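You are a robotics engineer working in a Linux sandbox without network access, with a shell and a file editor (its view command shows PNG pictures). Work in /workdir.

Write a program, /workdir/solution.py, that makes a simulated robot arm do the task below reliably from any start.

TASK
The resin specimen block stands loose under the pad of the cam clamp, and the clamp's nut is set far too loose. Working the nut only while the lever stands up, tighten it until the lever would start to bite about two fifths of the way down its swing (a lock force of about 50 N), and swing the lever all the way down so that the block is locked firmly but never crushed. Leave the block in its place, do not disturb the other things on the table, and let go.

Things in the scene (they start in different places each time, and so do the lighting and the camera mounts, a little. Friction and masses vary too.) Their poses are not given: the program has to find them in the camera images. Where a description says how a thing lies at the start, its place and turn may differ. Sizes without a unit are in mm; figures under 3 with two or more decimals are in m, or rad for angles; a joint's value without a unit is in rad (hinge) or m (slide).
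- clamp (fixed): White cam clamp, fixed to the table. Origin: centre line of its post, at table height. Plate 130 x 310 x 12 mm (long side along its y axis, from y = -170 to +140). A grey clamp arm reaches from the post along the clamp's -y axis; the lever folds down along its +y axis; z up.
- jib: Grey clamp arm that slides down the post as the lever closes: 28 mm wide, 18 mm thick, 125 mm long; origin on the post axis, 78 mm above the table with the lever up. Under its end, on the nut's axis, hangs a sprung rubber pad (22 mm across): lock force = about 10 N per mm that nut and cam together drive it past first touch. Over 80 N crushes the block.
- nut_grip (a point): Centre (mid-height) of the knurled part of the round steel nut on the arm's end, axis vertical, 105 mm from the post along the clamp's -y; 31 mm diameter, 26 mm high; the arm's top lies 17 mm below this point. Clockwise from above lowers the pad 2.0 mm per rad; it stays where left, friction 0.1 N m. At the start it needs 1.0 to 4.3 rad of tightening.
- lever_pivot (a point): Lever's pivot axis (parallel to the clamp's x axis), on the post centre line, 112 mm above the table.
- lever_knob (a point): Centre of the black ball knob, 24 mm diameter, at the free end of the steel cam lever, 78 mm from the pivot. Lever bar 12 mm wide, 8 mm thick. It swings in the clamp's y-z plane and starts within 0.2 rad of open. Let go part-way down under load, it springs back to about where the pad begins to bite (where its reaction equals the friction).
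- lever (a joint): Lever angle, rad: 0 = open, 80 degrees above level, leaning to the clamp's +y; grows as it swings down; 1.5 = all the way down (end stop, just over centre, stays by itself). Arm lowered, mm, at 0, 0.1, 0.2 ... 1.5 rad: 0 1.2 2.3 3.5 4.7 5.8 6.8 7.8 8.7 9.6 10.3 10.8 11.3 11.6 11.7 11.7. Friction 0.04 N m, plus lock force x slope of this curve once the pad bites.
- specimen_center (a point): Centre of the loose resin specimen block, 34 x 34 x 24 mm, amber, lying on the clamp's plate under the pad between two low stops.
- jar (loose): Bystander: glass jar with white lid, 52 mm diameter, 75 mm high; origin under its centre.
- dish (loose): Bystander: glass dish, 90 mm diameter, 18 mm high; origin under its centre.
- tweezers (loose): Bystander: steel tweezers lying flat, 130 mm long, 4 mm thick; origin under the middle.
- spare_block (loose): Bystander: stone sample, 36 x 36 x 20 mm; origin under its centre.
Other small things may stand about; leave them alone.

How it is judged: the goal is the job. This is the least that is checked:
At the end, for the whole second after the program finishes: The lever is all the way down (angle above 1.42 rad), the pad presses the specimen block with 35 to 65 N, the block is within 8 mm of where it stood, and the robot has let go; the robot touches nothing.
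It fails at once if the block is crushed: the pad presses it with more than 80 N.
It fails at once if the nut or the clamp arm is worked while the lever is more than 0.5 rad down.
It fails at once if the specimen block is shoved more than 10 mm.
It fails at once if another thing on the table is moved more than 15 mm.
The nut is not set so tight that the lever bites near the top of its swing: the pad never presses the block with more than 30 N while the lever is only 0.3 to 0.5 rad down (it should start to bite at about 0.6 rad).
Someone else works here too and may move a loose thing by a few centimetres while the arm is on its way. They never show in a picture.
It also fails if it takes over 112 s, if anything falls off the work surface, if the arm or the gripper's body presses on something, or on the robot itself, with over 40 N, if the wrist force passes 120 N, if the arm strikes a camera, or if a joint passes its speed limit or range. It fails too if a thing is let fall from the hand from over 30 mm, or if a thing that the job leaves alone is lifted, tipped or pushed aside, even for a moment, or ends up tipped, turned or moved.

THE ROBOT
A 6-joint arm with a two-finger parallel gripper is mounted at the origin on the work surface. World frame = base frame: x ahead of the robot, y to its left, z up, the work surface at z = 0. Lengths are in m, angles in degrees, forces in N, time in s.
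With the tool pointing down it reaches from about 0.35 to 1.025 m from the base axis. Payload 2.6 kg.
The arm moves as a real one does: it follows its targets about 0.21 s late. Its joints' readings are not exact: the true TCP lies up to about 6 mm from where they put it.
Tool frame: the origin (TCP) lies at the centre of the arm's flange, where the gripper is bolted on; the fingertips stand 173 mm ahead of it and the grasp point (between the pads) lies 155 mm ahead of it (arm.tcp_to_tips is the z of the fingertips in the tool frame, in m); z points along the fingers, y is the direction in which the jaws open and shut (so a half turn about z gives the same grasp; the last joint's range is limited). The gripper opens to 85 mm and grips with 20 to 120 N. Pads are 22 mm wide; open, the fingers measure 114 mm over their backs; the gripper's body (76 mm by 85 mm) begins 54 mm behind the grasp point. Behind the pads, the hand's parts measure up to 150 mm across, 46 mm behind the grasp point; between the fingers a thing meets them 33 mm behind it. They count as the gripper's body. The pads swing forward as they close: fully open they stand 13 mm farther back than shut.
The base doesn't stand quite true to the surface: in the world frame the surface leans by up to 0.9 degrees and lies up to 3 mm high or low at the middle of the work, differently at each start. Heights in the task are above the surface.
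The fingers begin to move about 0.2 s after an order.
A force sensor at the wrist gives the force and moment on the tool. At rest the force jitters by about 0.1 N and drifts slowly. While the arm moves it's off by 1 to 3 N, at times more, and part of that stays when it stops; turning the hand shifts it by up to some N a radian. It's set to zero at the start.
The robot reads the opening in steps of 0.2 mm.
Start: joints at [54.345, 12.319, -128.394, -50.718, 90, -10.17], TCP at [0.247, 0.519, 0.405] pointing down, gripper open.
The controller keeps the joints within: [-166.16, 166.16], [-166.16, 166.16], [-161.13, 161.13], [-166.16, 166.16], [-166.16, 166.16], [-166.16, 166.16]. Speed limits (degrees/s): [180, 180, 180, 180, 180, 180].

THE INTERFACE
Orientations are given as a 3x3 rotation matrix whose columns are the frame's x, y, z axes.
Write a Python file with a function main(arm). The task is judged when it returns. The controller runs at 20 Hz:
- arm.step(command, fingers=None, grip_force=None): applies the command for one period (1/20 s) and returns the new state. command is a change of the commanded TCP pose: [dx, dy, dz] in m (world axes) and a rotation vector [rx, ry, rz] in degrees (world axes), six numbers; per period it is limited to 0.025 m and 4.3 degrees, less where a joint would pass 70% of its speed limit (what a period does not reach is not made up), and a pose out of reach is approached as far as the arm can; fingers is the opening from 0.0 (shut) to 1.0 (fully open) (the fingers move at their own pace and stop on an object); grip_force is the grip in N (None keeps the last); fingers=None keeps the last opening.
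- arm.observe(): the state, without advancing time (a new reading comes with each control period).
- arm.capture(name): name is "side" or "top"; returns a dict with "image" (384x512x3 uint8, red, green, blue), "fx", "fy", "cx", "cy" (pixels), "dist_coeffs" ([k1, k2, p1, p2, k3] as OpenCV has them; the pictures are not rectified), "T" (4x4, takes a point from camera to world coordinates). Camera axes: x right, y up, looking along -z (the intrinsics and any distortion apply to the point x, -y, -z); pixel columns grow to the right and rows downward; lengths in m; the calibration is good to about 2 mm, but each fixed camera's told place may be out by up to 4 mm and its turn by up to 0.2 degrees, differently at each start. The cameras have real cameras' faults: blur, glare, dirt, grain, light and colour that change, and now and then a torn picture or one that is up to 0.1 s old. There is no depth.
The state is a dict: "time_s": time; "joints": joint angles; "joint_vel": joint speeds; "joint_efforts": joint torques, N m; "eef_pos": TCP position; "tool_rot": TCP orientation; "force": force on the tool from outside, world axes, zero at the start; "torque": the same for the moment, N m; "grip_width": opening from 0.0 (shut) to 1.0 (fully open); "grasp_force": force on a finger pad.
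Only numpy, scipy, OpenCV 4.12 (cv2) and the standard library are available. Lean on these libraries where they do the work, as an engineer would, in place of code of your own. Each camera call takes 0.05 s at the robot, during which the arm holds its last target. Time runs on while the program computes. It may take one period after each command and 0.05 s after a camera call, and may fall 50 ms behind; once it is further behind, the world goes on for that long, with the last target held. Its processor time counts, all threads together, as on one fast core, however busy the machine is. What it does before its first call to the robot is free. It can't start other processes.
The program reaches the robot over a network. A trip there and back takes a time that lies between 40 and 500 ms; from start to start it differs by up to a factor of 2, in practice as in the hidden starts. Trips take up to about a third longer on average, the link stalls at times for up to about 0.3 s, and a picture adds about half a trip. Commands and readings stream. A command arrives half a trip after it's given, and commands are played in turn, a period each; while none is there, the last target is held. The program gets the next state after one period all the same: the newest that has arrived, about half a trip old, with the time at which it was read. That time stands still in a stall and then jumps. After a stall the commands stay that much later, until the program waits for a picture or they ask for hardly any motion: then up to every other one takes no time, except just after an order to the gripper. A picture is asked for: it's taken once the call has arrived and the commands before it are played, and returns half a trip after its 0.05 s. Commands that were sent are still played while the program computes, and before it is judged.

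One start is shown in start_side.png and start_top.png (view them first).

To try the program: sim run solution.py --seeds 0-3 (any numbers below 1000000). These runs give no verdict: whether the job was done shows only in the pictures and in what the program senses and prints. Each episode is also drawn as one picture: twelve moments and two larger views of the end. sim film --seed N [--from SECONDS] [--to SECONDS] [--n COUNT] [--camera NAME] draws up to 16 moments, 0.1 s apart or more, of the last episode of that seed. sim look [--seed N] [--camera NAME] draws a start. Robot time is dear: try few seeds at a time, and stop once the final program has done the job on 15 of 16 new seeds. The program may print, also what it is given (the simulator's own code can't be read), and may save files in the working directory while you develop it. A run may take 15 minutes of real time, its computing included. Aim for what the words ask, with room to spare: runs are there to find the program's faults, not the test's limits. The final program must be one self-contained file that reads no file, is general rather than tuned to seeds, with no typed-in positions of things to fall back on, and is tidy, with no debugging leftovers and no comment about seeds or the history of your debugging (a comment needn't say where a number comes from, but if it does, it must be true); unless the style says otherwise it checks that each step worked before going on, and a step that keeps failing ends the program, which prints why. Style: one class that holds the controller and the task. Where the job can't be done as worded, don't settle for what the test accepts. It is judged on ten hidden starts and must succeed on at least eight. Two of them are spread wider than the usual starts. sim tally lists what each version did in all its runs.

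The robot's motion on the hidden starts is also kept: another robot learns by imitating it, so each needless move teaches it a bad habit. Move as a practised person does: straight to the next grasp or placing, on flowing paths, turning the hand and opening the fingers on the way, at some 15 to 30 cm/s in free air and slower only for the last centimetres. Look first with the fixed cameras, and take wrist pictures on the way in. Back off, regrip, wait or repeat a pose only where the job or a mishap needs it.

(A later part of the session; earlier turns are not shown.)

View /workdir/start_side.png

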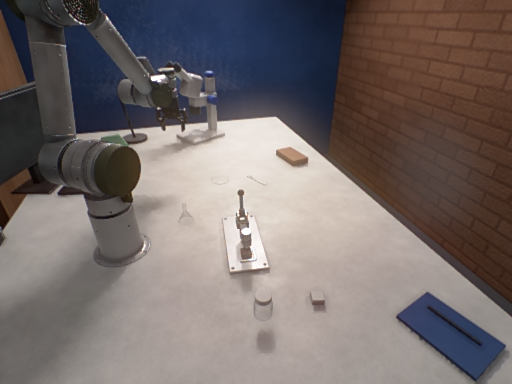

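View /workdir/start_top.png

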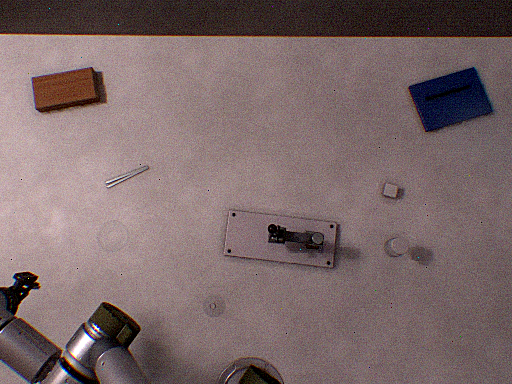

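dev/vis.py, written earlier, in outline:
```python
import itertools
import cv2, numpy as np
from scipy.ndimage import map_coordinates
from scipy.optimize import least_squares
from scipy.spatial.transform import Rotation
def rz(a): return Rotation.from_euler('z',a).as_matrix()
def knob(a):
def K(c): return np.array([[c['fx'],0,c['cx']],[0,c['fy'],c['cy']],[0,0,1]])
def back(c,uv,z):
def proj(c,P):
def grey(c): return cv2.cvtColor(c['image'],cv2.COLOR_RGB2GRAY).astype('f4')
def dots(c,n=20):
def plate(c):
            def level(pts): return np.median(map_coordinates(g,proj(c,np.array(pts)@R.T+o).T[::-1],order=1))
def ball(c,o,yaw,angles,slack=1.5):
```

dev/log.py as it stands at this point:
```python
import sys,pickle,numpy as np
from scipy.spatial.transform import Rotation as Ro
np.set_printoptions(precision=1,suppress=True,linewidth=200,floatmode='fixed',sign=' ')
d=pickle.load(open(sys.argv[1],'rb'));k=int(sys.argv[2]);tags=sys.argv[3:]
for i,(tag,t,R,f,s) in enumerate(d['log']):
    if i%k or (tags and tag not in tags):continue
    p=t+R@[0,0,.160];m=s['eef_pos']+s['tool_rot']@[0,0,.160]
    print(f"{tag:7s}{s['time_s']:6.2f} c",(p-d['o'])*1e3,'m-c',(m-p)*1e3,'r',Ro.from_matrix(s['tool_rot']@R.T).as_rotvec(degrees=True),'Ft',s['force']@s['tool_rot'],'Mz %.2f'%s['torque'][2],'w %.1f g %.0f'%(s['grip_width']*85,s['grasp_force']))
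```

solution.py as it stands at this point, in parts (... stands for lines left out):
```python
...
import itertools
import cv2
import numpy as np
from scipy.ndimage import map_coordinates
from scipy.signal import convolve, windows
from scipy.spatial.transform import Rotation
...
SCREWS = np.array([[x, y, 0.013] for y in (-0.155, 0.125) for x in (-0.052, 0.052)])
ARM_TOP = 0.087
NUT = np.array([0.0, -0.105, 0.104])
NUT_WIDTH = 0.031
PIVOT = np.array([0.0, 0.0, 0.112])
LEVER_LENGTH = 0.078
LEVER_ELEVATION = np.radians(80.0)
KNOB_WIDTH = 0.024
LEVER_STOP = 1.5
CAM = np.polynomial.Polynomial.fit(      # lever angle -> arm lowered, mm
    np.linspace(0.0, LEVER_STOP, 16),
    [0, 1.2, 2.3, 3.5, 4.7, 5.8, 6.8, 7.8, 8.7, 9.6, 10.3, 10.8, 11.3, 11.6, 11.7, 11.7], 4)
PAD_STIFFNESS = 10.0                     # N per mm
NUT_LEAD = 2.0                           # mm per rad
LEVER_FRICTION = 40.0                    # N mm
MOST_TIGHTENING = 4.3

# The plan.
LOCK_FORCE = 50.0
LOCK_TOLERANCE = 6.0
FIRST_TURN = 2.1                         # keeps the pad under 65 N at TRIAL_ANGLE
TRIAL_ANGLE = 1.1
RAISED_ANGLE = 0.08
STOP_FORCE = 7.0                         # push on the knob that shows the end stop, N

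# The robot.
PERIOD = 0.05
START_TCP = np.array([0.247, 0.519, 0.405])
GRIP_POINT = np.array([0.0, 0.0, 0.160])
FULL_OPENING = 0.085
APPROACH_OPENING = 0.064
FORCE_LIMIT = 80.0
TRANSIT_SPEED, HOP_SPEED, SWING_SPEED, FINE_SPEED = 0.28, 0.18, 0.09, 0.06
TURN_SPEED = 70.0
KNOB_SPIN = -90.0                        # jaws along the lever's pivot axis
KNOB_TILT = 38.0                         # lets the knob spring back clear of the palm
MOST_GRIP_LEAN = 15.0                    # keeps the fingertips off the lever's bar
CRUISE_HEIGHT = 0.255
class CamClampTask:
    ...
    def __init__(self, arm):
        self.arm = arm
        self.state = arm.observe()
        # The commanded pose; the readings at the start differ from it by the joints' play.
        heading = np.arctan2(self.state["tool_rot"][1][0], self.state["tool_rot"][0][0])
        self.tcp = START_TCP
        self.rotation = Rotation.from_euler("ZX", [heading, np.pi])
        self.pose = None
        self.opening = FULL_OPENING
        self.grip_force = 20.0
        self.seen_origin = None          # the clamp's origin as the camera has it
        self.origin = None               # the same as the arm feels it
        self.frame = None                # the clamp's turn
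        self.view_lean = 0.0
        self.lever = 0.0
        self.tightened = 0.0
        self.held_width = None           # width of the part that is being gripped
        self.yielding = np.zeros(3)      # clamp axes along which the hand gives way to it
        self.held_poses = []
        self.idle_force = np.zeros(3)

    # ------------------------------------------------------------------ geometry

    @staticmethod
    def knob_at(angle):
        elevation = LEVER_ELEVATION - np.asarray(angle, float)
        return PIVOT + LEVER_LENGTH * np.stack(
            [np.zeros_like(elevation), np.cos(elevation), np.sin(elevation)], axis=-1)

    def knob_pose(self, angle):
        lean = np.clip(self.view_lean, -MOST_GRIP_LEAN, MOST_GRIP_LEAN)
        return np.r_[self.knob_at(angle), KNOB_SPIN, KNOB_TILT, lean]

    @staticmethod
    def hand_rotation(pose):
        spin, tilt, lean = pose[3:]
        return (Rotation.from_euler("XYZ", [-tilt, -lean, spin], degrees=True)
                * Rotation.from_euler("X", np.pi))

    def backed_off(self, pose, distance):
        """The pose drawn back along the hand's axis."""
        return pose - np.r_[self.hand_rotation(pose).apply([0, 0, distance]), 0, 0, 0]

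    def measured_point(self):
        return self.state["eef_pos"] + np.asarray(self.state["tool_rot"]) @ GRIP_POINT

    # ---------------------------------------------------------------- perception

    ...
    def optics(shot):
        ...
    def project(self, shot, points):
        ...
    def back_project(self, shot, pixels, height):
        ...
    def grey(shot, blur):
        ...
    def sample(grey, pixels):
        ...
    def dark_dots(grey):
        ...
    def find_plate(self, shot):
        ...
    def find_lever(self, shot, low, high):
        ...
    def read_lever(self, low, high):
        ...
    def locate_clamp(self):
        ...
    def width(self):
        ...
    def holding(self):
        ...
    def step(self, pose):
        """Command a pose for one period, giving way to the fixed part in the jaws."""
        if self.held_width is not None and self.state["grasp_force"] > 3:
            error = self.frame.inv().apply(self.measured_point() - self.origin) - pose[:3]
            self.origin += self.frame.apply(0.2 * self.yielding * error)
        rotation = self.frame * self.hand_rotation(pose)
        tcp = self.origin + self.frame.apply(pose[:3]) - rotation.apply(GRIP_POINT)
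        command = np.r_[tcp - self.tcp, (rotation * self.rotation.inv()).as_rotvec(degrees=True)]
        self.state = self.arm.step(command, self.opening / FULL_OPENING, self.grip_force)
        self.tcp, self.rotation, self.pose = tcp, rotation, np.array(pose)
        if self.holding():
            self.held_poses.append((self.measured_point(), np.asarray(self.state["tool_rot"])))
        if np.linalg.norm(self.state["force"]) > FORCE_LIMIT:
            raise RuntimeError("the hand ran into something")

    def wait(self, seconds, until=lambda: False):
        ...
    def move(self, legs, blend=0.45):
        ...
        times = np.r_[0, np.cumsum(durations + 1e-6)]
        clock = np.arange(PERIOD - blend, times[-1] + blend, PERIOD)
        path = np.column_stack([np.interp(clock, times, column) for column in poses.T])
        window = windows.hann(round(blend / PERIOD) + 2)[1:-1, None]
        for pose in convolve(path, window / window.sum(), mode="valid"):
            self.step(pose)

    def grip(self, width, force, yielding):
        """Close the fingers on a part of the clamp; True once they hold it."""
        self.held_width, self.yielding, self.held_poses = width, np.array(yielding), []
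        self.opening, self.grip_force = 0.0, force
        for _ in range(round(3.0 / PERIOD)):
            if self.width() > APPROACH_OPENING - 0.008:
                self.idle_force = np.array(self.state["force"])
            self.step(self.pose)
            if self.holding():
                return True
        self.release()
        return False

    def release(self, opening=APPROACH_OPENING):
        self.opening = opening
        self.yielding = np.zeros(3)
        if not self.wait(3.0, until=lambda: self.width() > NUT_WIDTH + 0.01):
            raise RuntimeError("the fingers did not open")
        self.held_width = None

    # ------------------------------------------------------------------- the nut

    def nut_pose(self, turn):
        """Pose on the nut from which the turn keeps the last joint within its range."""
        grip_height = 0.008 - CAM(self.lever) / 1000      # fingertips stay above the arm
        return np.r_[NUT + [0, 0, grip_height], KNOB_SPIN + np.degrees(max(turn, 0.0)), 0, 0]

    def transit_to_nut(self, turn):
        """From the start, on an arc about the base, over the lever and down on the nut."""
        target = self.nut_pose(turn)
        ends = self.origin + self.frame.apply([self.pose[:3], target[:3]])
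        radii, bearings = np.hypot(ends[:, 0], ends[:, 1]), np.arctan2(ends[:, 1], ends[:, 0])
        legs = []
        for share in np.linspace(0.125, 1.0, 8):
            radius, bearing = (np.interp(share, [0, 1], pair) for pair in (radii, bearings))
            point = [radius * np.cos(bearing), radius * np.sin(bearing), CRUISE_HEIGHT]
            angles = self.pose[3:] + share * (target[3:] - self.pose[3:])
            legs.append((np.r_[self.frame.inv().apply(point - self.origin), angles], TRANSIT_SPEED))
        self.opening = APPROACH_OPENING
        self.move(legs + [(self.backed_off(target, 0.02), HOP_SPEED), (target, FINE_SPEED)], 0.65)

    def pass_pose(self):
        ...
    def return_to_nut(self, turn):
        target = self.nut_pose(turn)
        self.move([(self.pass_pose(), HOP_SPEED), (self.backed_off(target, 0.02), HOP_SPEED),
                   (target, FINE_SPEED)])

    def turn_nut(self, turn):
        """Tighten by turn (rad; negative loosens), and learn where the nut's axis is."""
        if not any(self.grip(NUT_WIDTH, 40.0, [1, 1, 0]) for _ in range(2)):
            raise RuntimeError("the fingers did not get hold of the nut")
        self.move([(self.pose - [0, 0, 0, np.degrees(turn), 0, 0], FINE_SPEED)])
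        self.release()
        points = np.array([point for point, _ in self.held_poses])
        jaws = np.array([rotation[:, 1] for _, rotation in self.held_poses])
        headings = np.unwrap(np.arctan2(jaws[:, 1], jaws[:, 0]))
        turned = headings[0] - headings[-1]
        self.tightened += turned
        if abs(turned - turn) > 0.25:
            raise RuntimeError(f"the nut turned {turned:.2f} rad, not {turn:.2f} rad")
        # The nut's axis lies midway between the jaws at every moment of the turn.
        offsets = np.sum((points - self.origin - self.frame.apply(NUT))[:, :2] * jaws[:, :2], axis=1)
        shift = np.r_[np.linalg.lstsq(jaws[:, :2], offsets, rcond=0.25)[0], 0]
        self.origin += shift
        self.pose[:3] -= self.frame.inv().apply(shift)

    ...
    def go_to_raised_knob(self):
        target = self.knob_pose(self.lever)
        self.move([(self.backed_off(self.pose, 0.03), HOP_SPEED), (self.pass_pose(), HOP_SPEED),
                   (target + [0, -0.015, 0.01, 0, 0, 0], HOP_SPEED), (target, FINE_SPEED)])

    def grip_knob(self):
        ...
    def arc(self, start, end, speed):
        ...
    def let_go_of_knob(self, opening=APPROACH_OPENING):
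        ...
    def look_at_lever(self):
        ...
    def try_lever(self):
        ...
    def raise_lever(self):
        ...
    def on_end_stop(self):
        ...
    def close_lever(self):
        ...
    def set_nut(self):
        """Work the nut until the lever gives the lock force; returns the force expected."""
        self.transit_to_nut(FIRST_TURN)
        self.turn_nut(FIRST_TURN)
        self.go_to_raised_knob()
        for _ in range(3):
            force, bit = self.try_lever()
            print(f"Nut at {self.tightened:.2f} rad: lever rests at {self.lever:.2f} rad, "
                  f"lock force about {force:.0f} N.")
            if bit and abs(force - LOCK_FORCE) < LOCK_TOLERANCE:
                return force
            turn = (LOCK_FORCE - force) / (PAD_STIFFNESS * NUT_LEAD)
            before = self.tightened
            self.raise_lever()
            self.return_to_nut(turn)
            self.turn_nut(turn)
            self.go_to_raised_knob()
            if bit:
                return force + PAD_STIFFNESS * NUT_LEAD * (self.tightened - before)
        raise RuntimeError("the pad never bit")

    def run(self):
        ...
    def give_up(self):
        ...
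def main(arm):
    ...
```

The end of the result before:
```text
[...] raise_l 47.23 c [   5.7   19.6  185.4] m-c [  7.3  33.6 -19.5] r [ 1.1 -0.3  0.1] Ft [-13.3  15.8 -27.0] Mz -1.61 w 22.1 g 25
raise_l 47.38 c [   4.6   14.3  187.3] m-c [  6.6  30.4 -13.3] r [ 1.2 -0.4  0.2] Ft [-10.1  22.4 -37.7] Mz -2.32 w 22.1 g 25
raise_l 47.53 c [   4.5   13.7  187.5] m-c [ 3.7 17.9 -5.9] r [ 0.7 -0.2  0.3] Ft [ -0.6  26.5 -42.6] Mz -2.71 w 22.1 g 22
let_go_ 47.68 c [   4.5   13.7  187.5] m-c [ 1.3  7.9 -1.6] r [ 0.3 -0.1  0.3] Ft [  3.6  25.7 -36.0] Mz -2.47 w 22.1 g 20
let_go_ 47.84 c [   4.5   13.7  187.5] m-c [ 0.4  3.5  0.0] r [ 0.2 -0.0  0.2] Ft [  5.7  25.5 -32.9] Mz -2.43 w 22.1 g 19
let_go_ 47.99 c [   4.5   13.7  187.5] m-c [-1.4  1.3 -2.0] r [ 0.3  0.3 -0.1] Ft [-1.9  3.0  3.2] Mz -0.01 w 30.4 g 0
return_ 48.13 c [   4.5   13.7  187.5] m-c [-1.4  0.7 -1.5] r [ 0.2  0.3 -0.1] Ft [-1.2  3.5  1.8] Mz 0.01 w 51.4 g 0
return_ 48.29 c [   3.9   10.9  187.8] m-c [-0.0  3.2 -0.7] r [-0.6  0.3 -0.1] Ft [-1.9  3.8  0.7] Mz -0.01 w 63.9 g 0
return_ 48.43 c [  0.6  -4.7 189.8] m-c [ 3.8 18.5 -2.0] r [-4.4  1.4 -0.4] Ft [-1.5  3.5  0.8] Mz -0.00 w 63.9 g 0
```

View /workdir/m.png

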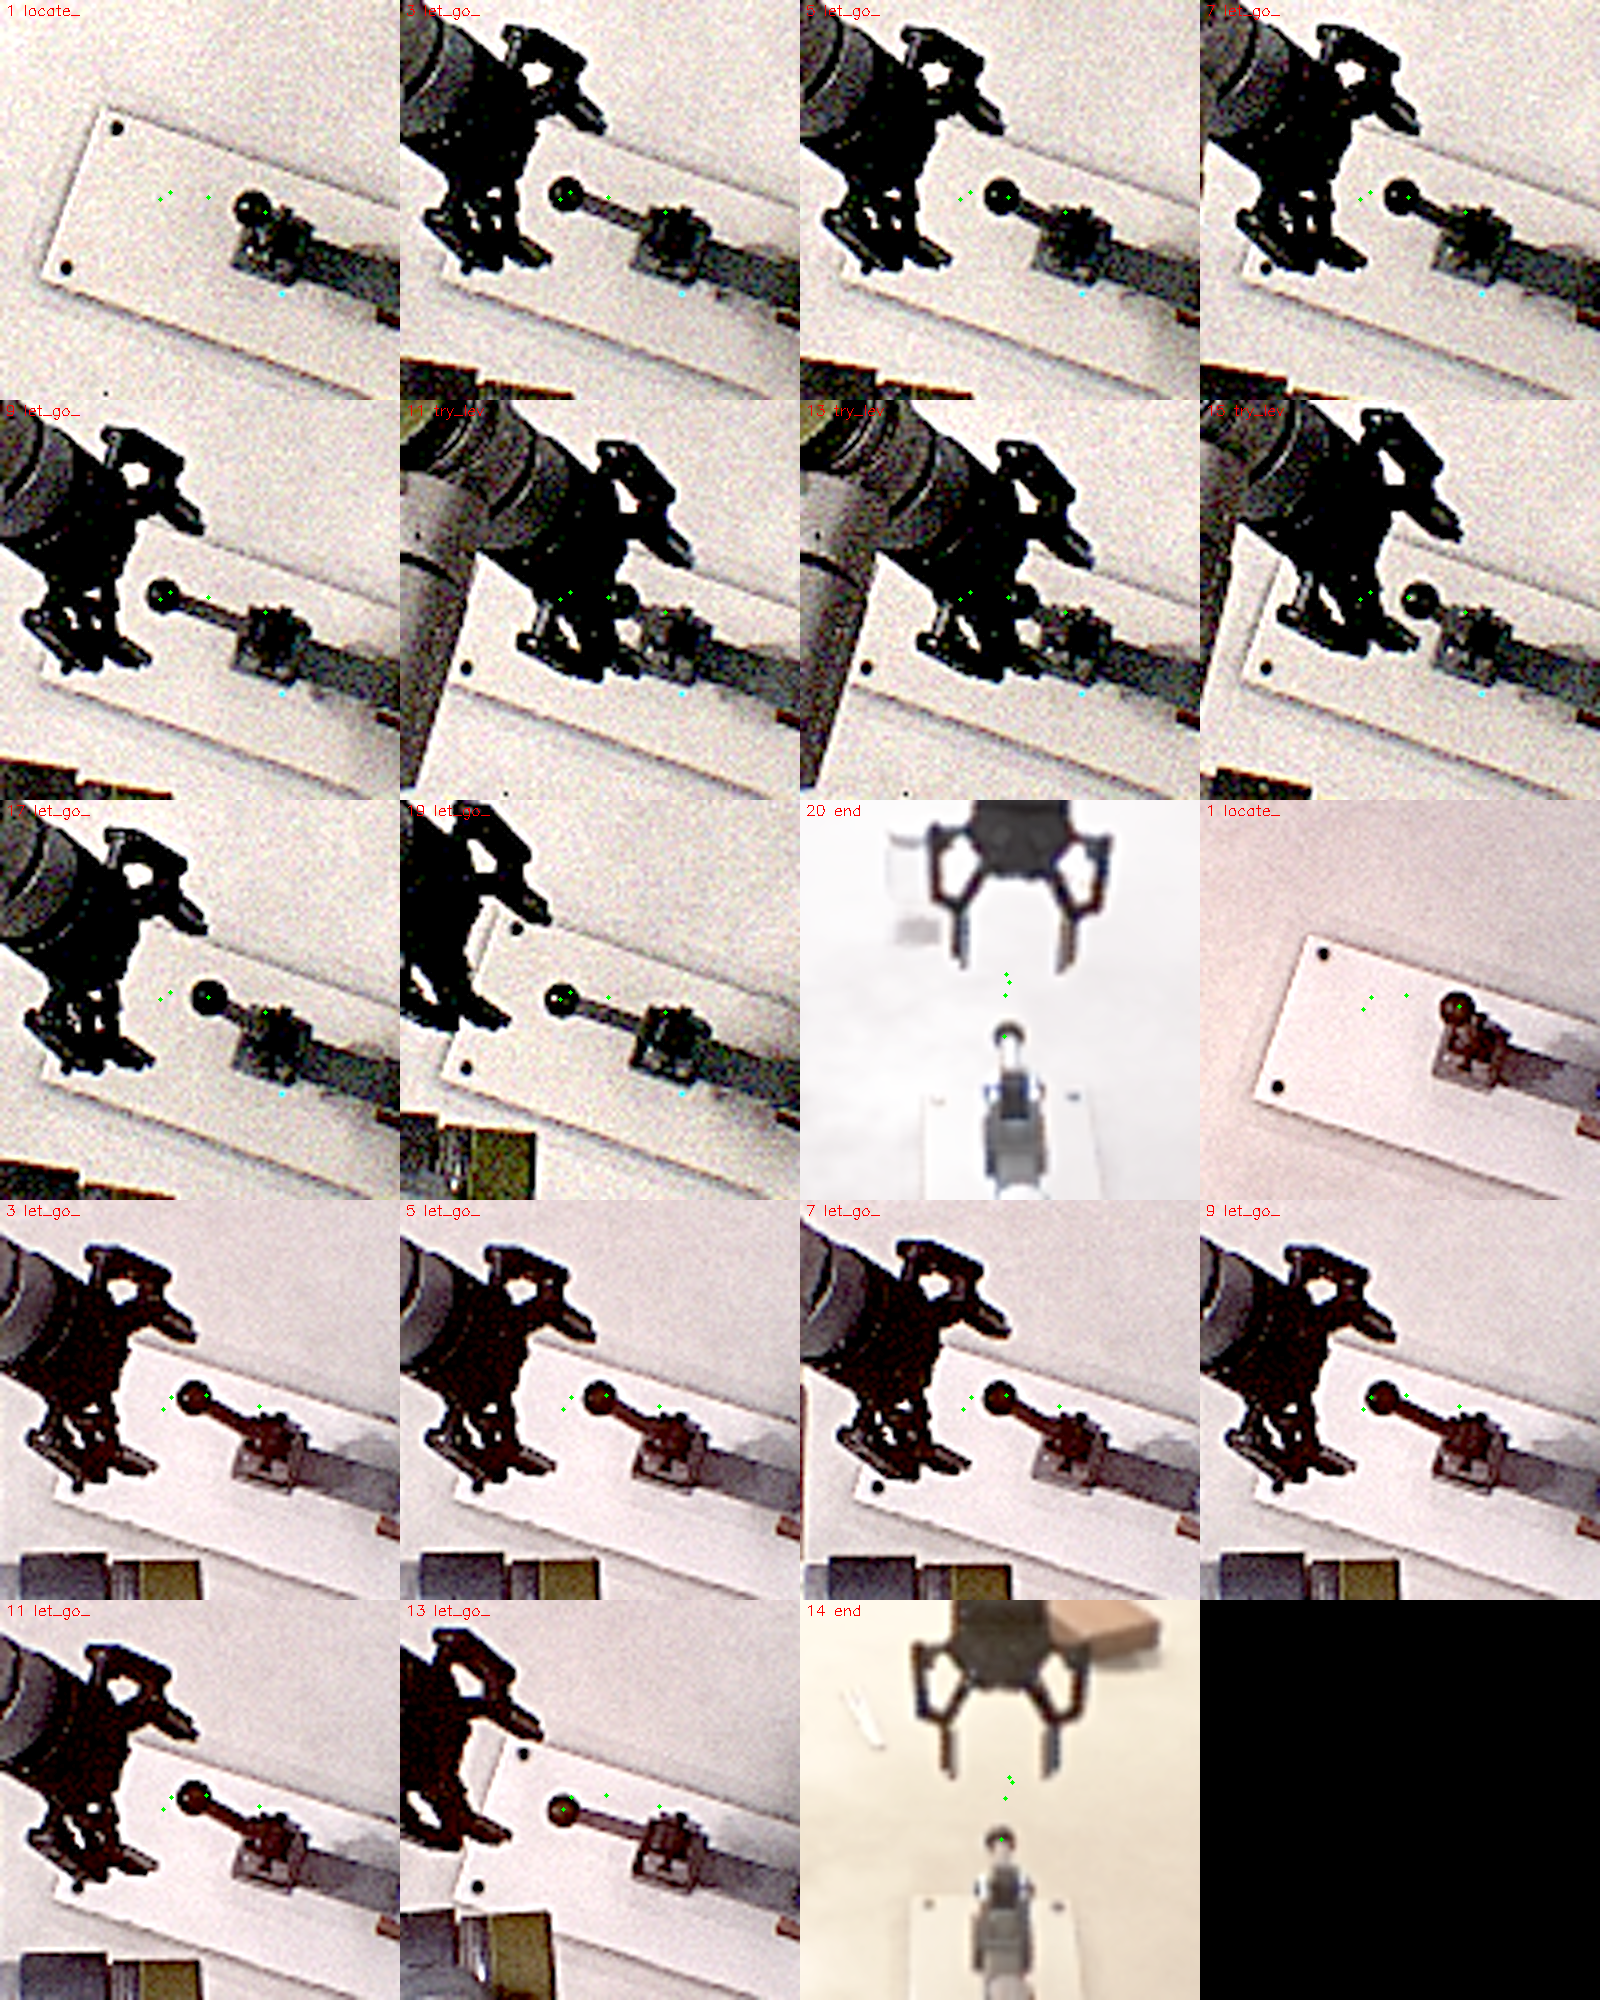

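```bash
cd /workdir; python3 - <<'E'
import sys;sys.path.insert(0,'dev')
from vis import *
import pickle
for f in('e1_593','e1_656'):
    d=pickle.load(open(f'data/{f}.pkl','rb'))
    print([(t,round(ball(c,d['o'],d['yaw'],np.arange(-.2,.5,.005))[0],3)) for t,n,c in d['pics'] if n=='top'][:3])
E
python3 dev/log.py data/r_416_-111.pkl 2 turn_nu | awk '$2<9 || $2>36 && $2<40'; python3 dev/log.py data/r_545_-87.pkl 2 turn_nu | awk '$2>18 && $2<21'
```

```text
[('', np.float64(0.165)), ('go', np.float64(0.16)), ('go2', np.float64(0.235))]
[('', np.float64(-0.005)), ('go', np.float64(-0.01)), ('go2', np.float64(0.02))]
turn_nu  5.29 c [ -22.1 -102.7  110.8] m-c [ 2.6 -2.7  7.3] r [-0.3 -0.3 -0.1] Ft [-1.4  0.6  0.9] Mz -0.02 w 63.9 g 0
turn_nu  5.39 c [ -22.1 -102.7  110.8] m-c [ 1.6 -1.8  3.6] r [-0.2 -0.2 -0.1] Ft [-1.6  0.5  1.0] Mz -0.02 w 63.9 g 0
turn_nu  5.49 c [ -22.1 -102.7  110.8] m-c [ 1.1 -1.3  1.7] r [-0.1 -0.1 -0.1] Ft [-1.4  0.7  0.8] Mz -0.02 w 63.9 g 0
turn_nu  5.60 c [ -22.1 -102.7  110.8] m-c [ 0.7 -1.0  0.8] r [-0.1 -0.1 -0.1] Ft [-1.4  0.7  0.7] Mz -0.03 w 63.9 g 0
turn_nu  5.69 c [ -22.1 -102.7  110.8] m-c [ 0.6 -0.8  0.4] r [-0.1 -0.1 -0.1] Ft [-1.4  0.7  0.7] Mz -0.03 w 57.0 g 0
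turn_nu  5.79 c [ -22.1 -102.7  110.8] m-c [ 0.4 -0.7  0.2] r [-0.0 -0.0 -0.1] Ft [-1.4  0.8  0.9] Mz -0.01 w 42.1 g 0
turn_nu  5.89 c [ -21.9 -103.1  110.8] m-c [ 1.1 -3.5  1.6] r [-0.4 -0.2 -0.2] Ft [  0.4  18.9   3.5] Mz 0.08 w 29.2 g 46
turn_nu  6.00 c [ -21.5 -104.3  110.8] m-c [ 0.7 -2.2  1.8] r [-0.5 -0.2 -0.1] Ft [  1.0  18.6   4.2] Mz 0.07 w 29.2 g 46
turn_nu  6.09 c [ -21.3 -105.1  110.8] m-c [ 0.4 -1.4  1.8] r [-0.5 -0.2  1.0] Ft [  1.1  19.3   4.6] Mz 0.10 w 29.2 g 46
turn_nu  6.19 c [ -21.1 -105.6  110.8] m-c [ 0.3 -0.9  1.8] r [-0.5 -0.1  4.5] Ft [  1.0  19.4   4.8] Mz 0.09 w 29.2 g 46
turn_nu  6.29 c [ -21.0 -105.9  110.8] m-c [ 0.2 -0.6  1.8] r [-0.6 -0.1 10.4] Ft [  1.0  19.5   5.1] Mz 0.06 w 29.2 g 46
turn_nu  6.39 c [ -20.9 -106.1  110.8] m-c [ 0.2 -0.4  1.8] r [-0.5 -0.1 17.2] Ft [  0.4  17.3   4.6] Mz 0.13 w 29.2 g 46
turn_nu  6.48 c [ -20.9 -106.2  110.8] m-c [ 0.2 -0.4  1.8] r [-0.5 -0.1 22.4] Ft [-0.0 14.4  3.3] Mz 0.11 w 29.2 g 46
turn_nu  6.58 c [ -20.8 -106.4  110.8] m-c [ 0.2 -0.4  1.8] r [-0.5 -0.1 25.7] Ft [  0.4  13.5   3.7] Mz 0.13 w 29.2 g 46
turn_nu  6.69 c [ -20.7 -106.6  110.8] m-c [ 0.2 -0.5  1.8] r [-0.5 -0.1 26.8] Ft [  0.9  13.0   3.0] Mz 0.12 w 29.2 g 47
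turn_nu  6.80 c [ -20.7 -106.8  110.8] m-c [ 0.2 -0.6  1.8] r [-0.5 -0.1 26.8] Ft [  2.6  12.8   2.4] Mz 0.11 w 29.2 g 47
turn_nu  6.90 c [ -20.6 -107.0  110.8] m-c [ 0.1 -0.7  1.8] r [-0.6 -0.0 27.1] Ft [  2.7  13.6   2.0] Mz 0.13 w 29.2 g 47
turn_nu  6.99 c [ -20.5 -107.3  110.8] m-c [ 0.1 -0.7  1.8] r [-0.6 -0.0 27.7] Ft [  3.8  14.2   2.0] Mz 0.13 w 29.2 g 47
turn_nu  7.09 c [ -20.5 -107.6  110.8] m-c [-0.0 -0.7  1.8] r [-0.6 -0.0 27.7] Ft [  4.4  13.8   1.8] Mz 0.15 w 29.2 g 47
turn_nu  7.19 c [ -20.5 -107.9  110.8] m-c [-0.1 -0.8  1.7] r [-0.6  0.0 27.7] Ft [  5.2  13.7   1.1] Mz 0.12 w 29.2 g 47
turn_nu  7.29 c [ -20.6 -108.2  110.8] m-c [-0.2 -0.8  1.7] r [-0.6  0.0 27.7] Ft [ 5.3 14.2 -0.3] Mz 0.12 w 29.2 g 47
turn_nu  7.38 c [ -20.6 -108.5  110.8] m-c [-0.2 -0.7  1.7] r [-0.6  0.1 28.3] Ft [ 5.6 13.6 -0.3] Mz 0.12 w 29.2 g 47
turn_nu  7.49 c [ -20.8 -108.8  110.8] m-c [-0.3 -0.7  1.6] r [-0.6  0.1 27.7] Ft [ 6.7 12.8 -0.5] Mz 0.11 w 29.2 g 47
turn_nu  7.58 c [ -20.9 -109.1  110.8] m-c [-0.4 -0.6  1.4] r [-0.6  0.1 28.3] Ft [ 7.6 12.4 -0.9] Mz 0.13 w 29.2 g 47
turn_nu  7.69 c [ -21.1 -109.3  110.8] m-c [-0.5 -0.6  1.3] r [-0.6  0.2 27.7] Ft [ 7.9 12.3 -0.2] Mz 0.13 w 29.2 g 47
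turn_nu  7.79 c [ -21.3 -109.6  110.8] m-c [-0.6 -0.6  1.1] r [-0.5  0.2 26.9] Ft [ 8.0 11.7 -0.3] Mz 0.13 w 29.2 g 47
turn_nu  7.89 c [ -21.5 -109.8  110.8] m-c [-0.6 -0.5  1.0] r [-0.5  0.2 23.9] Ft [ 9.4 11.4 -0.4] Mz 0.12 w 29.2 g 47
turn_nu  8.00 c [ -21.8 -110.0  110.8] m-c [-0.7 -0.4  0.8] r [-0.5  0.2 17.8] Ft [ 8.9 10.4 -0.8] Mz 0.12 w 29.2 g 47
turn_nu  8.09 c [ -22.1 -110.1  110.8] m-c [-0.7 -0.3  0.7] r [-0.5  0.2 12.0] Ft [ 8.5 10.6 -1.2] Mz 0.13 w 29.2 g 47
turn_nu  8.19 c [ -22.1 -110.1  110.8] m-c [-0.9 -0.4  0.5] r [-0.5  0.2  6.7] Ft [ 8.4  9.8 -0.3] Mz 0.13 w 29.2 g 47
turn_nu  8.30 c [ -22.1 -110.1  110.8] m-c [-1.1 -0.4  0.4] r [-0.4  0.2  3.1] Ft [ 7.3 10.3 -0.3] Mz 0.12 w 29.2 g 47
turn_nu  8.39 c [ -22.1 -110.1  110.8] m-c [-1.2 -0.4  0.4] r [-0.4  0.2  1.6] Ft [ 6.7  9.7  0.0] Mz 0.12 w 29.2 g 47
turn_nu  8.50 c [ -22.1 -110.1  110.8] m-c [-1.3 -0.4  0.2] r [-0.4  0.2  0.8] Ft [ 6.7  8.4  4.1] Mz 0.10 w 30.6 g 8
turn_nu  8.59 c [ -22.1 -110.1  110.8] m-c [-0.2  0.6  0.5] r [-0.2 -0.0  0.5] Ft [-0.3  3.5  0.6] Mz 0.01 w 43.6 g 0
turn_nu 37.03 c [ -22.4 -108.0  111.0] m-c [ 0.5 -1.0  7.0] r [-0.4  0.0 -0.1] Ft [-0.3  3.4  0.6] Mz 0.01 w 63.9 g 0
turn_nu 37.13 c [ -22.4 -108.0  111.0] m-c [ 0.7 -0.7  3.1] r [-0.2  0.0 -0.0] Ft [-0.5  3.0  0.8] Mz -0.00 w 63.9 g 0
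turn_nu 37.23 c [ -22.4 -108.0  111.0] m-c [ 0.9 -0.6  1.5] r [-0.1 -0.0  0.0] Ft [-0.2  3.4  1.0] Mz -0.01 w 63.9 g 0
turn_nu 37.33 c [ -22.4 -108.0  111.0] m-c [ 1.1 -0.5  0.8] r [-0.1 -0.1  0.0] Ft [-0.5  3.4  0.8] Mz -0.01 w 63.5 g 0
turn_nu 37.42 c [ -22.4 -108.0  111.0] m-c [ 0.9 -0.2  0.4] r [-0.1 -0.0  0.0] Ft [-0.5  3.7  0.8] Mz -0.00 w 51.0 g 0
turn_nu 37.54 c [ -22.4 -108.0  111.0] m-c [ 0.7  0.0  0.1] r [-0.1 -0.0  0.0] Ft [-1.4  4.3 -0.4] Mz 0.00 w 33.5 g 1
turn_nu 37.63 c [ -22.5 -107.9  111.0] m-c [-0.5  0.2 -0.6] r [-0.0  0.1 -0.0] Ft [ 1.7  5.9  0.6] Mz -0.10 w 29.3 g 45
turn_nu 37.73 c [ -22.7 -107.9  111.0] m-c [-0.3  0.1 -0.6] r [ 0.0  0.1 -0.4] Ft [-0.1  8.5  0.2] Mz -0.06 w 29.3 g 45
turn_nu 37.83 c [ -22.7 -107.8  111.0] m-c [-0.2  0.1 -0.6] r [-0.0  0.1 -2.6] Ft [ 0.1  7.8  0.2] Mz -0.05 w 29.3 g 45
turn_nu 37.94 c [ -22.8 -107.8  111.0] m-c [-0.1  0.1 -0.6] r [-0.0  0.1 -7.4] Ft [ 0.7  8.4  0.4] Mz -0.04 w 29.3 g 45
turn_nu 38.03 c [ -22.8 -107.8  111.0] m-c [-0.1  0.0 -0.6] r [ -0.0   0.1 -13.8] Ft [ 0.9  8.7  0.9] Mz -0.08 w 29.3 g 45
turn_nu 38.13 c [ -22.9 -107.8  111.0] m-c [-0.0  0.0 -0.6] r [ -0.0   0.1 -19.7] Ft [ 0.3  8.9  1.2] Mz -0.10 w 29.3 g 45
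turn_nu 38.23 c [ -22.9 -107.8  111.0] m-c [-0.0  0.0 -0.6] r [ -0.0   0.1 -23.7] Ft [ 0.5  9.4  0.7] Mz -0.09 w 29.3 g 45
turn_nu 38.33 c [ -22.9 -107.8  111.0] m-c [-0.0  0.0 -0.6] r [ -0.0   0.1 -25.9] Ft [-1.0  9.7  0.7] Mz -0.12 w 29.3 g 45
turn_nu 38.42 c [ -22.9 -107.8  111.0] m-c [-0.0  0.0 -0.6] r [ -0.0   0.1 -27.4] Ft [-1.2  9.3  1.1] Mz -0.10 w 29.3 g 45
turn_nu 38.54 c [ -22.9 -107.8  111.0] m-c [-0.0 -0.0 -0.6] r [ -0.0   0.1 -26.4] Ft [-3.4  9.4  1.4] Mz -0.12 w 29.3 g 45
turn_nu 38.63 c [ -22.9 -107.8  111.0] m-c [-0.0  0.0 -0.6] r [ -0.0   0.1 -25.4] Ft [-4.0  8.9  1.1] Mz -0.12 w 29.3 g 45
turn_nu 38.73 c [ -22.9 -107.8  111.0] m-c [-0.0 -0.0 -0.6] r [ -0.0   0.1 -21.2] Ft [-5.1  9.5  1.0] Mz -0.12 w 29.3 g 45
turn_nu 38.83 c [ -22.9 -107.8  111.0] m-c [-0.0 -0.0 -0.6] r [ -0.0   0.1 -15.6] Ft [-5.6  8.8  1.5] Mz -0.13 w 29.3 g 45
turn_nu 38.93 c [ -22.9 -107.8  111.0] m-c [-0.0 -0.0 -0.6] r [-0.0  0.1 -9.0] Ft [-5.9  8.2  0.7] Mz -0.12 w 29.3 g 45
turn_nu 39.04 c [ -22.9 -107.8  111.0] m-c [-0.0 -0.0 -0.6] r [-0.0  0.1 -4.2] Ft [-6.9  7.9  0.8] Mz -0.12 w 29.3 g 45
turn_nu 39.13 c [ -22.9 -107.8  111.0] m-c [-0.1 -0.0 -0.6] r [-0.0  0.1 -2.0] Ft [-7.0  7.2  0.8] Mz -0.13 w 29.3 g 45
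turn_nu 39.23 c [ -22.9 -107.8  111.0] m-c [-0.1 -0.0 -0.6] r [-0.0  0.1 -0.8] Ft [-7.2  7.3  0.6] Mz -0.13 w 29.3 g 45
turn_nu 39.33 c [ -22.9 -107.8  111.0] m-c [ 1.5  0.1 -0.0] r [ 0.0 -0.1 -0.3] Ft [-0.5  2.8  1.2] Mz -0.02 w 36.4 g 0
turn_nu 18.84 c [ -31.8 -101.0  111.0] m-c [ 1.6 -1.5 13.9] r [-0.7 -0.1 -0.8] Ft [ 2.6  2.2  0.7] Mz -0.01 w 63.9 g 0
turn_nu 18.94 c [ -31.8 -101.0  111.0] m-c [ 1.1 -0.9  7.4] r [-0.4 -0.1 -0.3] Ft [ 2.6  1.6  0.7] Mz -0.02 w 63.9 g 0
turn_nu 19.04 c [ -31.8 -101.0  111.0] m-c [ 0.8 -0.4  3.2] r [-0.2 -0.0 -0.1] Ft [ 2.5  1.8  1.1] Mz -0.02 w 63.9 g 0
turn_nu 19.14 c [ -31.8 -101.0  111.0] m-c [ 0.7 -0.1  1.4] r [-0.1 -0.0 -0.0] Ft [ 2.6  1.9  1.4] Mz -0.02 w 63.9 g 0
turn_nu 19.24 c [ -31.8 -101.0  111.0] m-c [ 0.7 -0.0  0.7] r [-0.1 -0.0  0.0] Ft [ 2.7  1.7  0.8] Mz -0.01 w 60.6 g 0
turn_nu 19.34 c [ -31.8 -101.0  111.0] m-c [ 0.7  0.0  0.3] r [-0.1 -0.0  0.0] Ft [ 2.8  1.8  0.7] Mz -0.02 w 46.0 g 0
turn_nu 19.43 c [ -31.8 -101.0  111.0] m-c [ 0.6  0.0  0.1] r [-0.0 -0.0  0.0] Ft [ 2.8  1.8  0.7] Mz -0.02 w 32.2 g 0
turn_nu 19.54 c [ -31.7 -101.0  111.0] m-c [ 0.1 -0.1 -0.2] r [-0.0  0.0 -0.0] Ft [ 3.1  3.0  0.8] Mz -0.11 w 29.3 g 45
turn_nu 19.64 c [ -31.7 -101.0  111.0] m-c [ 0.1 -0.1 -0.2] r [-0.0  0.0  0.4] Ft [ 2.7  3.5 -0.4] Mz -0.07 w 29.3 g 45
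turn_nu 19.74 c [ -31.7 -101.1  111.0] m-c [ 0.1 -0.0 -0.3] r [-0.0  0.0  2.5] Ft [ 2.6  3.3 -0.2] Mz -0.10 w 29.3 g 45
turn_nu 19.84 c [ -31.6 -101.1  111.0] m-c [ 0.0 -0.0 -0.3] r [-0.0  0.0  7.3] Ft [ 2.8  3.4 -0.2] Mz -0.08 w 29.3 g 45
turn_nu 19.94 c [ -31.6 -101.1  111.0] m-c [ 0.0 -0.0 -0.3] r [-0.0  0.0 14.0] Ft [ 3.0  3.5 -0.2] Mz -0.09 w 29.3 g 45
turn_nu 20.05 c [ -31.6 -101.1  111.0] m-c [ 0.0  0.0 -0.4] r [-0.0  0.0 19.9] Ft [ 3.2  3.8 -0.2] Mz 0.11 w 29.3 g 45
turn_nu 20.14 c [ -31.6 -101.1  111.0] m-c [ 0.0  0.0 -0.4] r [-0.0  0.0 23.1] Ft [ 3.5  3.7  0.4] Mz 0.10 w 29.3 g 45
turn_nu 20.25 c [ -31.6 -101.1  111.0] m-c [ 0.0  0.0 -0.4] r [-0.0  0.0 21.3] Ft [ 4.0  3.2  0.2] Mz 0.11 w 29.3 g 45
turn_nu 20.35 c [ -31.6 -101.1  111.0] m-c [ 0.0  0.0 -0.4] r [-0.0  0.0 16.3] Ft [ 3.6  3.2  0.5] Mz 0.11 w 29.3 g 45
turn_nu 20.44 c [ -31.6 -101.1  111.0] m-c [ 0.0  0.0 -0.4] r [-0.0  0.0 10.9] Ft [ 4.4  2.6  0.4] Mz 0.09 w 29.3 g 45
turn_nu 20.53 c [ -31.6 -101.1  111.0] m-c [ 0.0  0.0 -0.4] r [-0.0  0.0  6.3] Ft [ 4.5  1.9  0.2] Mz 0.12 w 29.3 g 45
turn_nu 20.65 c [ -31.6 -101.1  111.0] m-c [ 0.1  0.0 -0.4] r [-0.0  0.0  2.6] Ft [ 4.5  1.7  0.4] Mz 0.10 w 29.3 g 45
turn_nu 20.75 c [ -31.6 -101.1  111.0] m-c [ 0.1  0.0 -0.4] r [-0.0  0.0  1.1] Ft [ 4.7  1.8  0.4] Mz 0.11 w 29.3 g 45
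turn_nu 20.85 c [ -31.6 -101.1  111.0] m-c [ 0.1  0.3 -0.5] r [ 0.1  0.0  0.5] Ft [ 3.2  1.0  0.5] Mz 0.01 w 34.1 g 0
```

```bash
cd /workdir; python3 - <<'E'
s=open('solution.py').read()
def rep(a,b):
    global s
    assert s.count(a)==1,a
    s=s.replace(a,b)
def block(a,b,new):
    global s
    i=s.index(a);j=s.index(b,i);s=s[:i]+new+s[j:]
rep("TRIAL_ANGLE = 1.1\nRAISED_ANGLE = 0.08\n","TRIAL_ANGLE = 1.05\nRAISED_ANGLE = 0.06\nNUT_PULL = 0.0015                        # the hand aims this far above the gripped nut\n")
rep("GRIP_POINT =","WRIST_OFFSET = 0.1015                    # from the plane of the arm to the hand's axis\nGRIP_POINT =")
rep("""        self.held_poses = []
""","""        self.pull = np.zeros(3)          # how far it aims past the part while doing so
        self.give = np.zeros(3)          # how far it has given way
        self.held_poses = []
""")
rep("""            error = self.frame.inv().apply(self.measured_point() - self.origin) - pose[:3]
            self.origin += self.frame.apply(0.2 * self.yielding * error)
""","""            point = self.frame.inv().apply(self.measured_point() - self.origin)
            self.give += 0.2 * self.yielding * (point + self.pull - pose[:3] - self.give)
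""")
rep("self.frame.apply(pose[:3]) - rotation","self.frame.apply(pose[:3] + self.give) - rotation")
block("    def grip(self","    # ------------------------------------------------------------------- the nut",'''    def grip(self, width, force, yielding, rise=0.0, pull=0.0):
        """Close the fingers on a part of the clamp, rising meanwhile; True once they hold it."""
        self.held_width, self.held_poses = width, []
        self.yielding, self.pull = np.array(yielding), np.array([0, 0, pull])
        self.opening, self.grip_force = 0.0, force
        start = self.pose
        for count in range(round(3.0 / PERIOD)):
            if self.width() > APPROACH_OPENING - 0.008:
                self.idle_force = np.array(self.state["force"])
            self.step(start + [0, 0, rise * min(count / 7, 1.0), 0, 0, 0])
            if self.holding() and count >= 7:
                return True
        self.release()
        self.move([(start, FINE_SPEED)])
        return False

    def release(self, opening=APPROACH_OPENING):
        self.opening = opening
        self.yielding = np.zeros(3)
        if not self.wait(3.0, until=lambda: self.width() > NUT_WIDTH + 0.01):
            raise RuntimeError("the fingers did not open")
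        self.pose[:3] += self.give
        self.held_width, self.give = None, np.zeros(3)

''')
block("    def nut_pose","        ends = ",'''    @staticmethod
    def nut_pose(spin):
        return np.r_[NUT + [0, 0, 0.007], spin, 0, 0]      # fingertips well above the arm

    def transit_to_nut(self):
        """From the start, on an arc about the base, over the lever and down on the nut."""
        # With the jaws square to the arm's reach, being pushed aside does not lower the hand.
        x, y, _ = self.frame.inv().apply(self.origin) + NUT
        target = self.nut_pose(np.degrees(np.arctan2(y, x) - np.arcsin(WRIST_OFFSET / np.hypot(x, y))))
''')
rep("""        target = self.nut_pose(turn)
        self.move([(self.pass_pose()""","""        target = self.nut_pose(KNOB_SPIN + np.degrees(max(turn, 0.0)))      # within joint range
        self.move([(self.pass_pose()""")
rep("""        if not any(self.grip(NUT_WIDTH, 40.0, [1, 1, 0]) for _ in range(2)):
""","""        # A slight downward drag on the nut would swing the lever down, so the hand rises as
        # it grips and then keeps the lever pulled against its open stop.
        rise = 0.005 + CAM(self.lever) / 1000
        if not any(self.grip(NUT_WIDTH, 40.0, [1, 1, 1], rise, NUT_PULL) for _ in range(2)):
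""")
rep("""        self.release()
        points =""","""        self.release()
        self.lever = 0.0
        points =""")
rep("self.transit_to_nut(FIRST_TURN)","self.transit_to_nut()")
rep("""        self.move([(self.backed_off(self.pose, 0.03), HOP_SPEED), (self.pass_pose(), HOP_SPEED),""","""        self.move([(self.backed_off(self.pose, 0.02), HOP_SPEED), (self.pass_pose(), HOP_SPEED),""")
open('solution.py','w').write(s)
E
cat > dev/job_cal.py <<'E'
def JOB(d):
    global TRIAL_ANGLE
    def peek(): print('      AFTER NUT',d.read_lever(-.15,.6))
    d.locate_clamp();d.transit_to_nut();d.turn_nut(2.1);peek();d.go_to_raised_knob()
    f,_=d.try_lever()
    for goal in(45,55,35,60):
        t=(goal-f)/20;t=min(t,2.2);d.raise_lever();d.return_to_nut(t);b=d.tightened;d.turn_nut(t);peek();d.go_to_raised_knob()
        print('PREDICT',f+20*(d.tightened-b),t)
        f,_=d.try_lever()
    d.grip_knob();d.move(d.arc(d.lever,1.45,.09));d.wait(3);d.move(d.arc(1.45,.9,.09));d.let_go_of_knob(.085);d.look_at_lever();print('after full load',d.lever)
    d.close_lever()
E
cat solution.py dev/harness.py dev/job_cal.py > dev/cal.py; sim run dev/cal.py --seeds 2-3 | grep -v let_go
```

```text
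seed 2: ran (83.39 s)
  peaks (forces smoothed over 0.04 s; joint_speed as a share of its limit): {'wrist_N': 54.13, 'joint_speed': 0.45}
  printed:
      locate_clamp         0.0-  0.0 lever 0.100 off [0. 0.] F 0 
      turn_nut             5.2-  8.6 lever 0.000 off [-0.3 -4.7] F 40 
          AFTER NUT -0.027499999999999886
      try_lever           11.4- 14.1 lever 0.978 off [-0.3 -4.7] F 18 (np.float64(13.736345917778916), False)
      raise_lever         14.1- 17.8 lever 0.084 off [-0.3 -4.7] F 34 
      turn_nut            20.4- 23.4 lever 0.000 off [-0.2 -5.2] F 23 
          AFTER NUT -0.024999999999999883
    PREDICT 44.678808792450255 1.5631827041110542
      try_lever           25.7- 28.3 lever 0.590 off [-0.2 -5.2] F 19 (np.float64(53.46202832013192), True)
      raise_lever         28.3- 32.1 lever 0.072 off [-0.2 -5.2] F 20 
      turn_nut            33.9- 35.7 lever 0.000 off [-0.1 -5.2] F 24 
          AFTER NUT -0.024999999999999883
    PREDICT 54.808734227751806 0.07689858399340395
      try_lever           38.0- 40.7 lever 0.575 off [-0.1 -5.2] F 17 (np.float64(54.98765966608677), True)
      raise_lever         40.7- 44.4 lever 0.071 off [-0.1 -5.2] F 21 
      turn_nut            46.2- 48.6 lever 0.000 off [-0.1 -5.3] F 24 
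          AFTER NUT -0.014999999999999875
    PREDICT 35.21130245842106 -0.9993829833043385
      try_lever           51.4- 54.0 lever 0.808 off [-0.1 -5.3] F 16 (np.float64(33.5198330139913), True)
      raise_lever         54.0- 57.8 lever 0.071 off [-0.1 -5.3] F 28 
      turn_nut            60.2- 62.9 lever 0.000 off [-0.1 -5.3] F 24 
          AFTER NUT -0.024999999999999883
    PREDICT 59.70130528572231 1.3240083493004349
      try_lever           65.2- 67.9 lever 0.510 off [-0.1 -5.3] F 19 (np.float64(61.77670700746993), True)
    after full load 0.5900000000000006
      close_lever         76.0- 81.0 lever 1.195 off [-0.1 -5.3] F 57 
    r_416_-111 lean -5
seed 3: ran (83.13 s)
  peaks (forces smoothed over 0.04 s; joint_speed as a share of its limit): {'wrist_N': 33.67, 'joint_speed': 0.43}
  printed:
      locate_clamp         0.0-  0.0 lever 0.020 off [0. 0.] F 0 
      turn_nut             5.2-  8.7 lever 0.000 off [-0. -1.] F 34 
          AFTER NUT -0.00999999999999987
      try_lever           11.4- 14.1 lever 0.610 off [-0. -1.] F 22 (np.float64(51.453825240017665), True)
      raise_lever         14.1- 17.9 lever 0.064 off [-0. -1.] F 12 
      turn_nut            19.7- 21.7 lever 0.000 off [-0.1 -1. ] F 27 
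          AFTER NUT -0.007499999999999868
    PREDICT 45.20375111782559 -0.3226912620008832
      try_lever           24.1- 26.8 lever 0.680 off [-0.1 -1. ] F 15 (np.float64(44.678366324380605), True)
      raise_lever         26.8- 30.6 lever 0.063 off [-0.1 -1. ] F 12 
      turn_nut            32.4- 34.6 lever 0.000 off [-0.1 -1. ] F 26 
          AFTER NUT -0.00999999999999987
    PREDICT 54.691679717041396 0.5160816837809697
      try_lever           37.0- 39.6 lever 0.580 off [-0.1 -1. ] F 17 (np.float64(54.47730426033293), True)
      raise_lever         39.6- 43.6 lever 0.063 off [-0.1 -1. ] F 11 
      turn_nut            45.3- 47.7 lever 0.000 off [-0.  -1.1] F 27 
          AFTER NUT -0.004999999999999866
    PREDICT 35.30840031328872 -0.9738652130166464
      try_lever           50.5- 53.2 lever 0.800 off [-0.  -1.1] F 16 (np.float64(34.128287846079886), True)
      raise_lever         53.2- 56.9 lever 0.062 off [-0.  -1.1] F 14 
      turn_nut            59.3- 62.1 lever 0.000 off [ 0.  -1.1] F 27 
          AFTER NUT -0.007499999999999868
    PREDICT 59.70046754858954 1.2935856076960057
      try_lever           64.5- 67.2 lever 0.515 off [ 0.  -1.1] F 17 (np.float64(61.24484485318427), True)
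    after full load 0.6075000000000006
      close_lever         75.4- 80.7 lever 1.545 off [ 0.  -1.1] F 28 
    r_545_-87 lean 2
seed 2 drawn, picture: /workdir/pics/film_18_2.png
seed 3 drawn, picture: /workdir/pics/film_18_3.png
2 run
```

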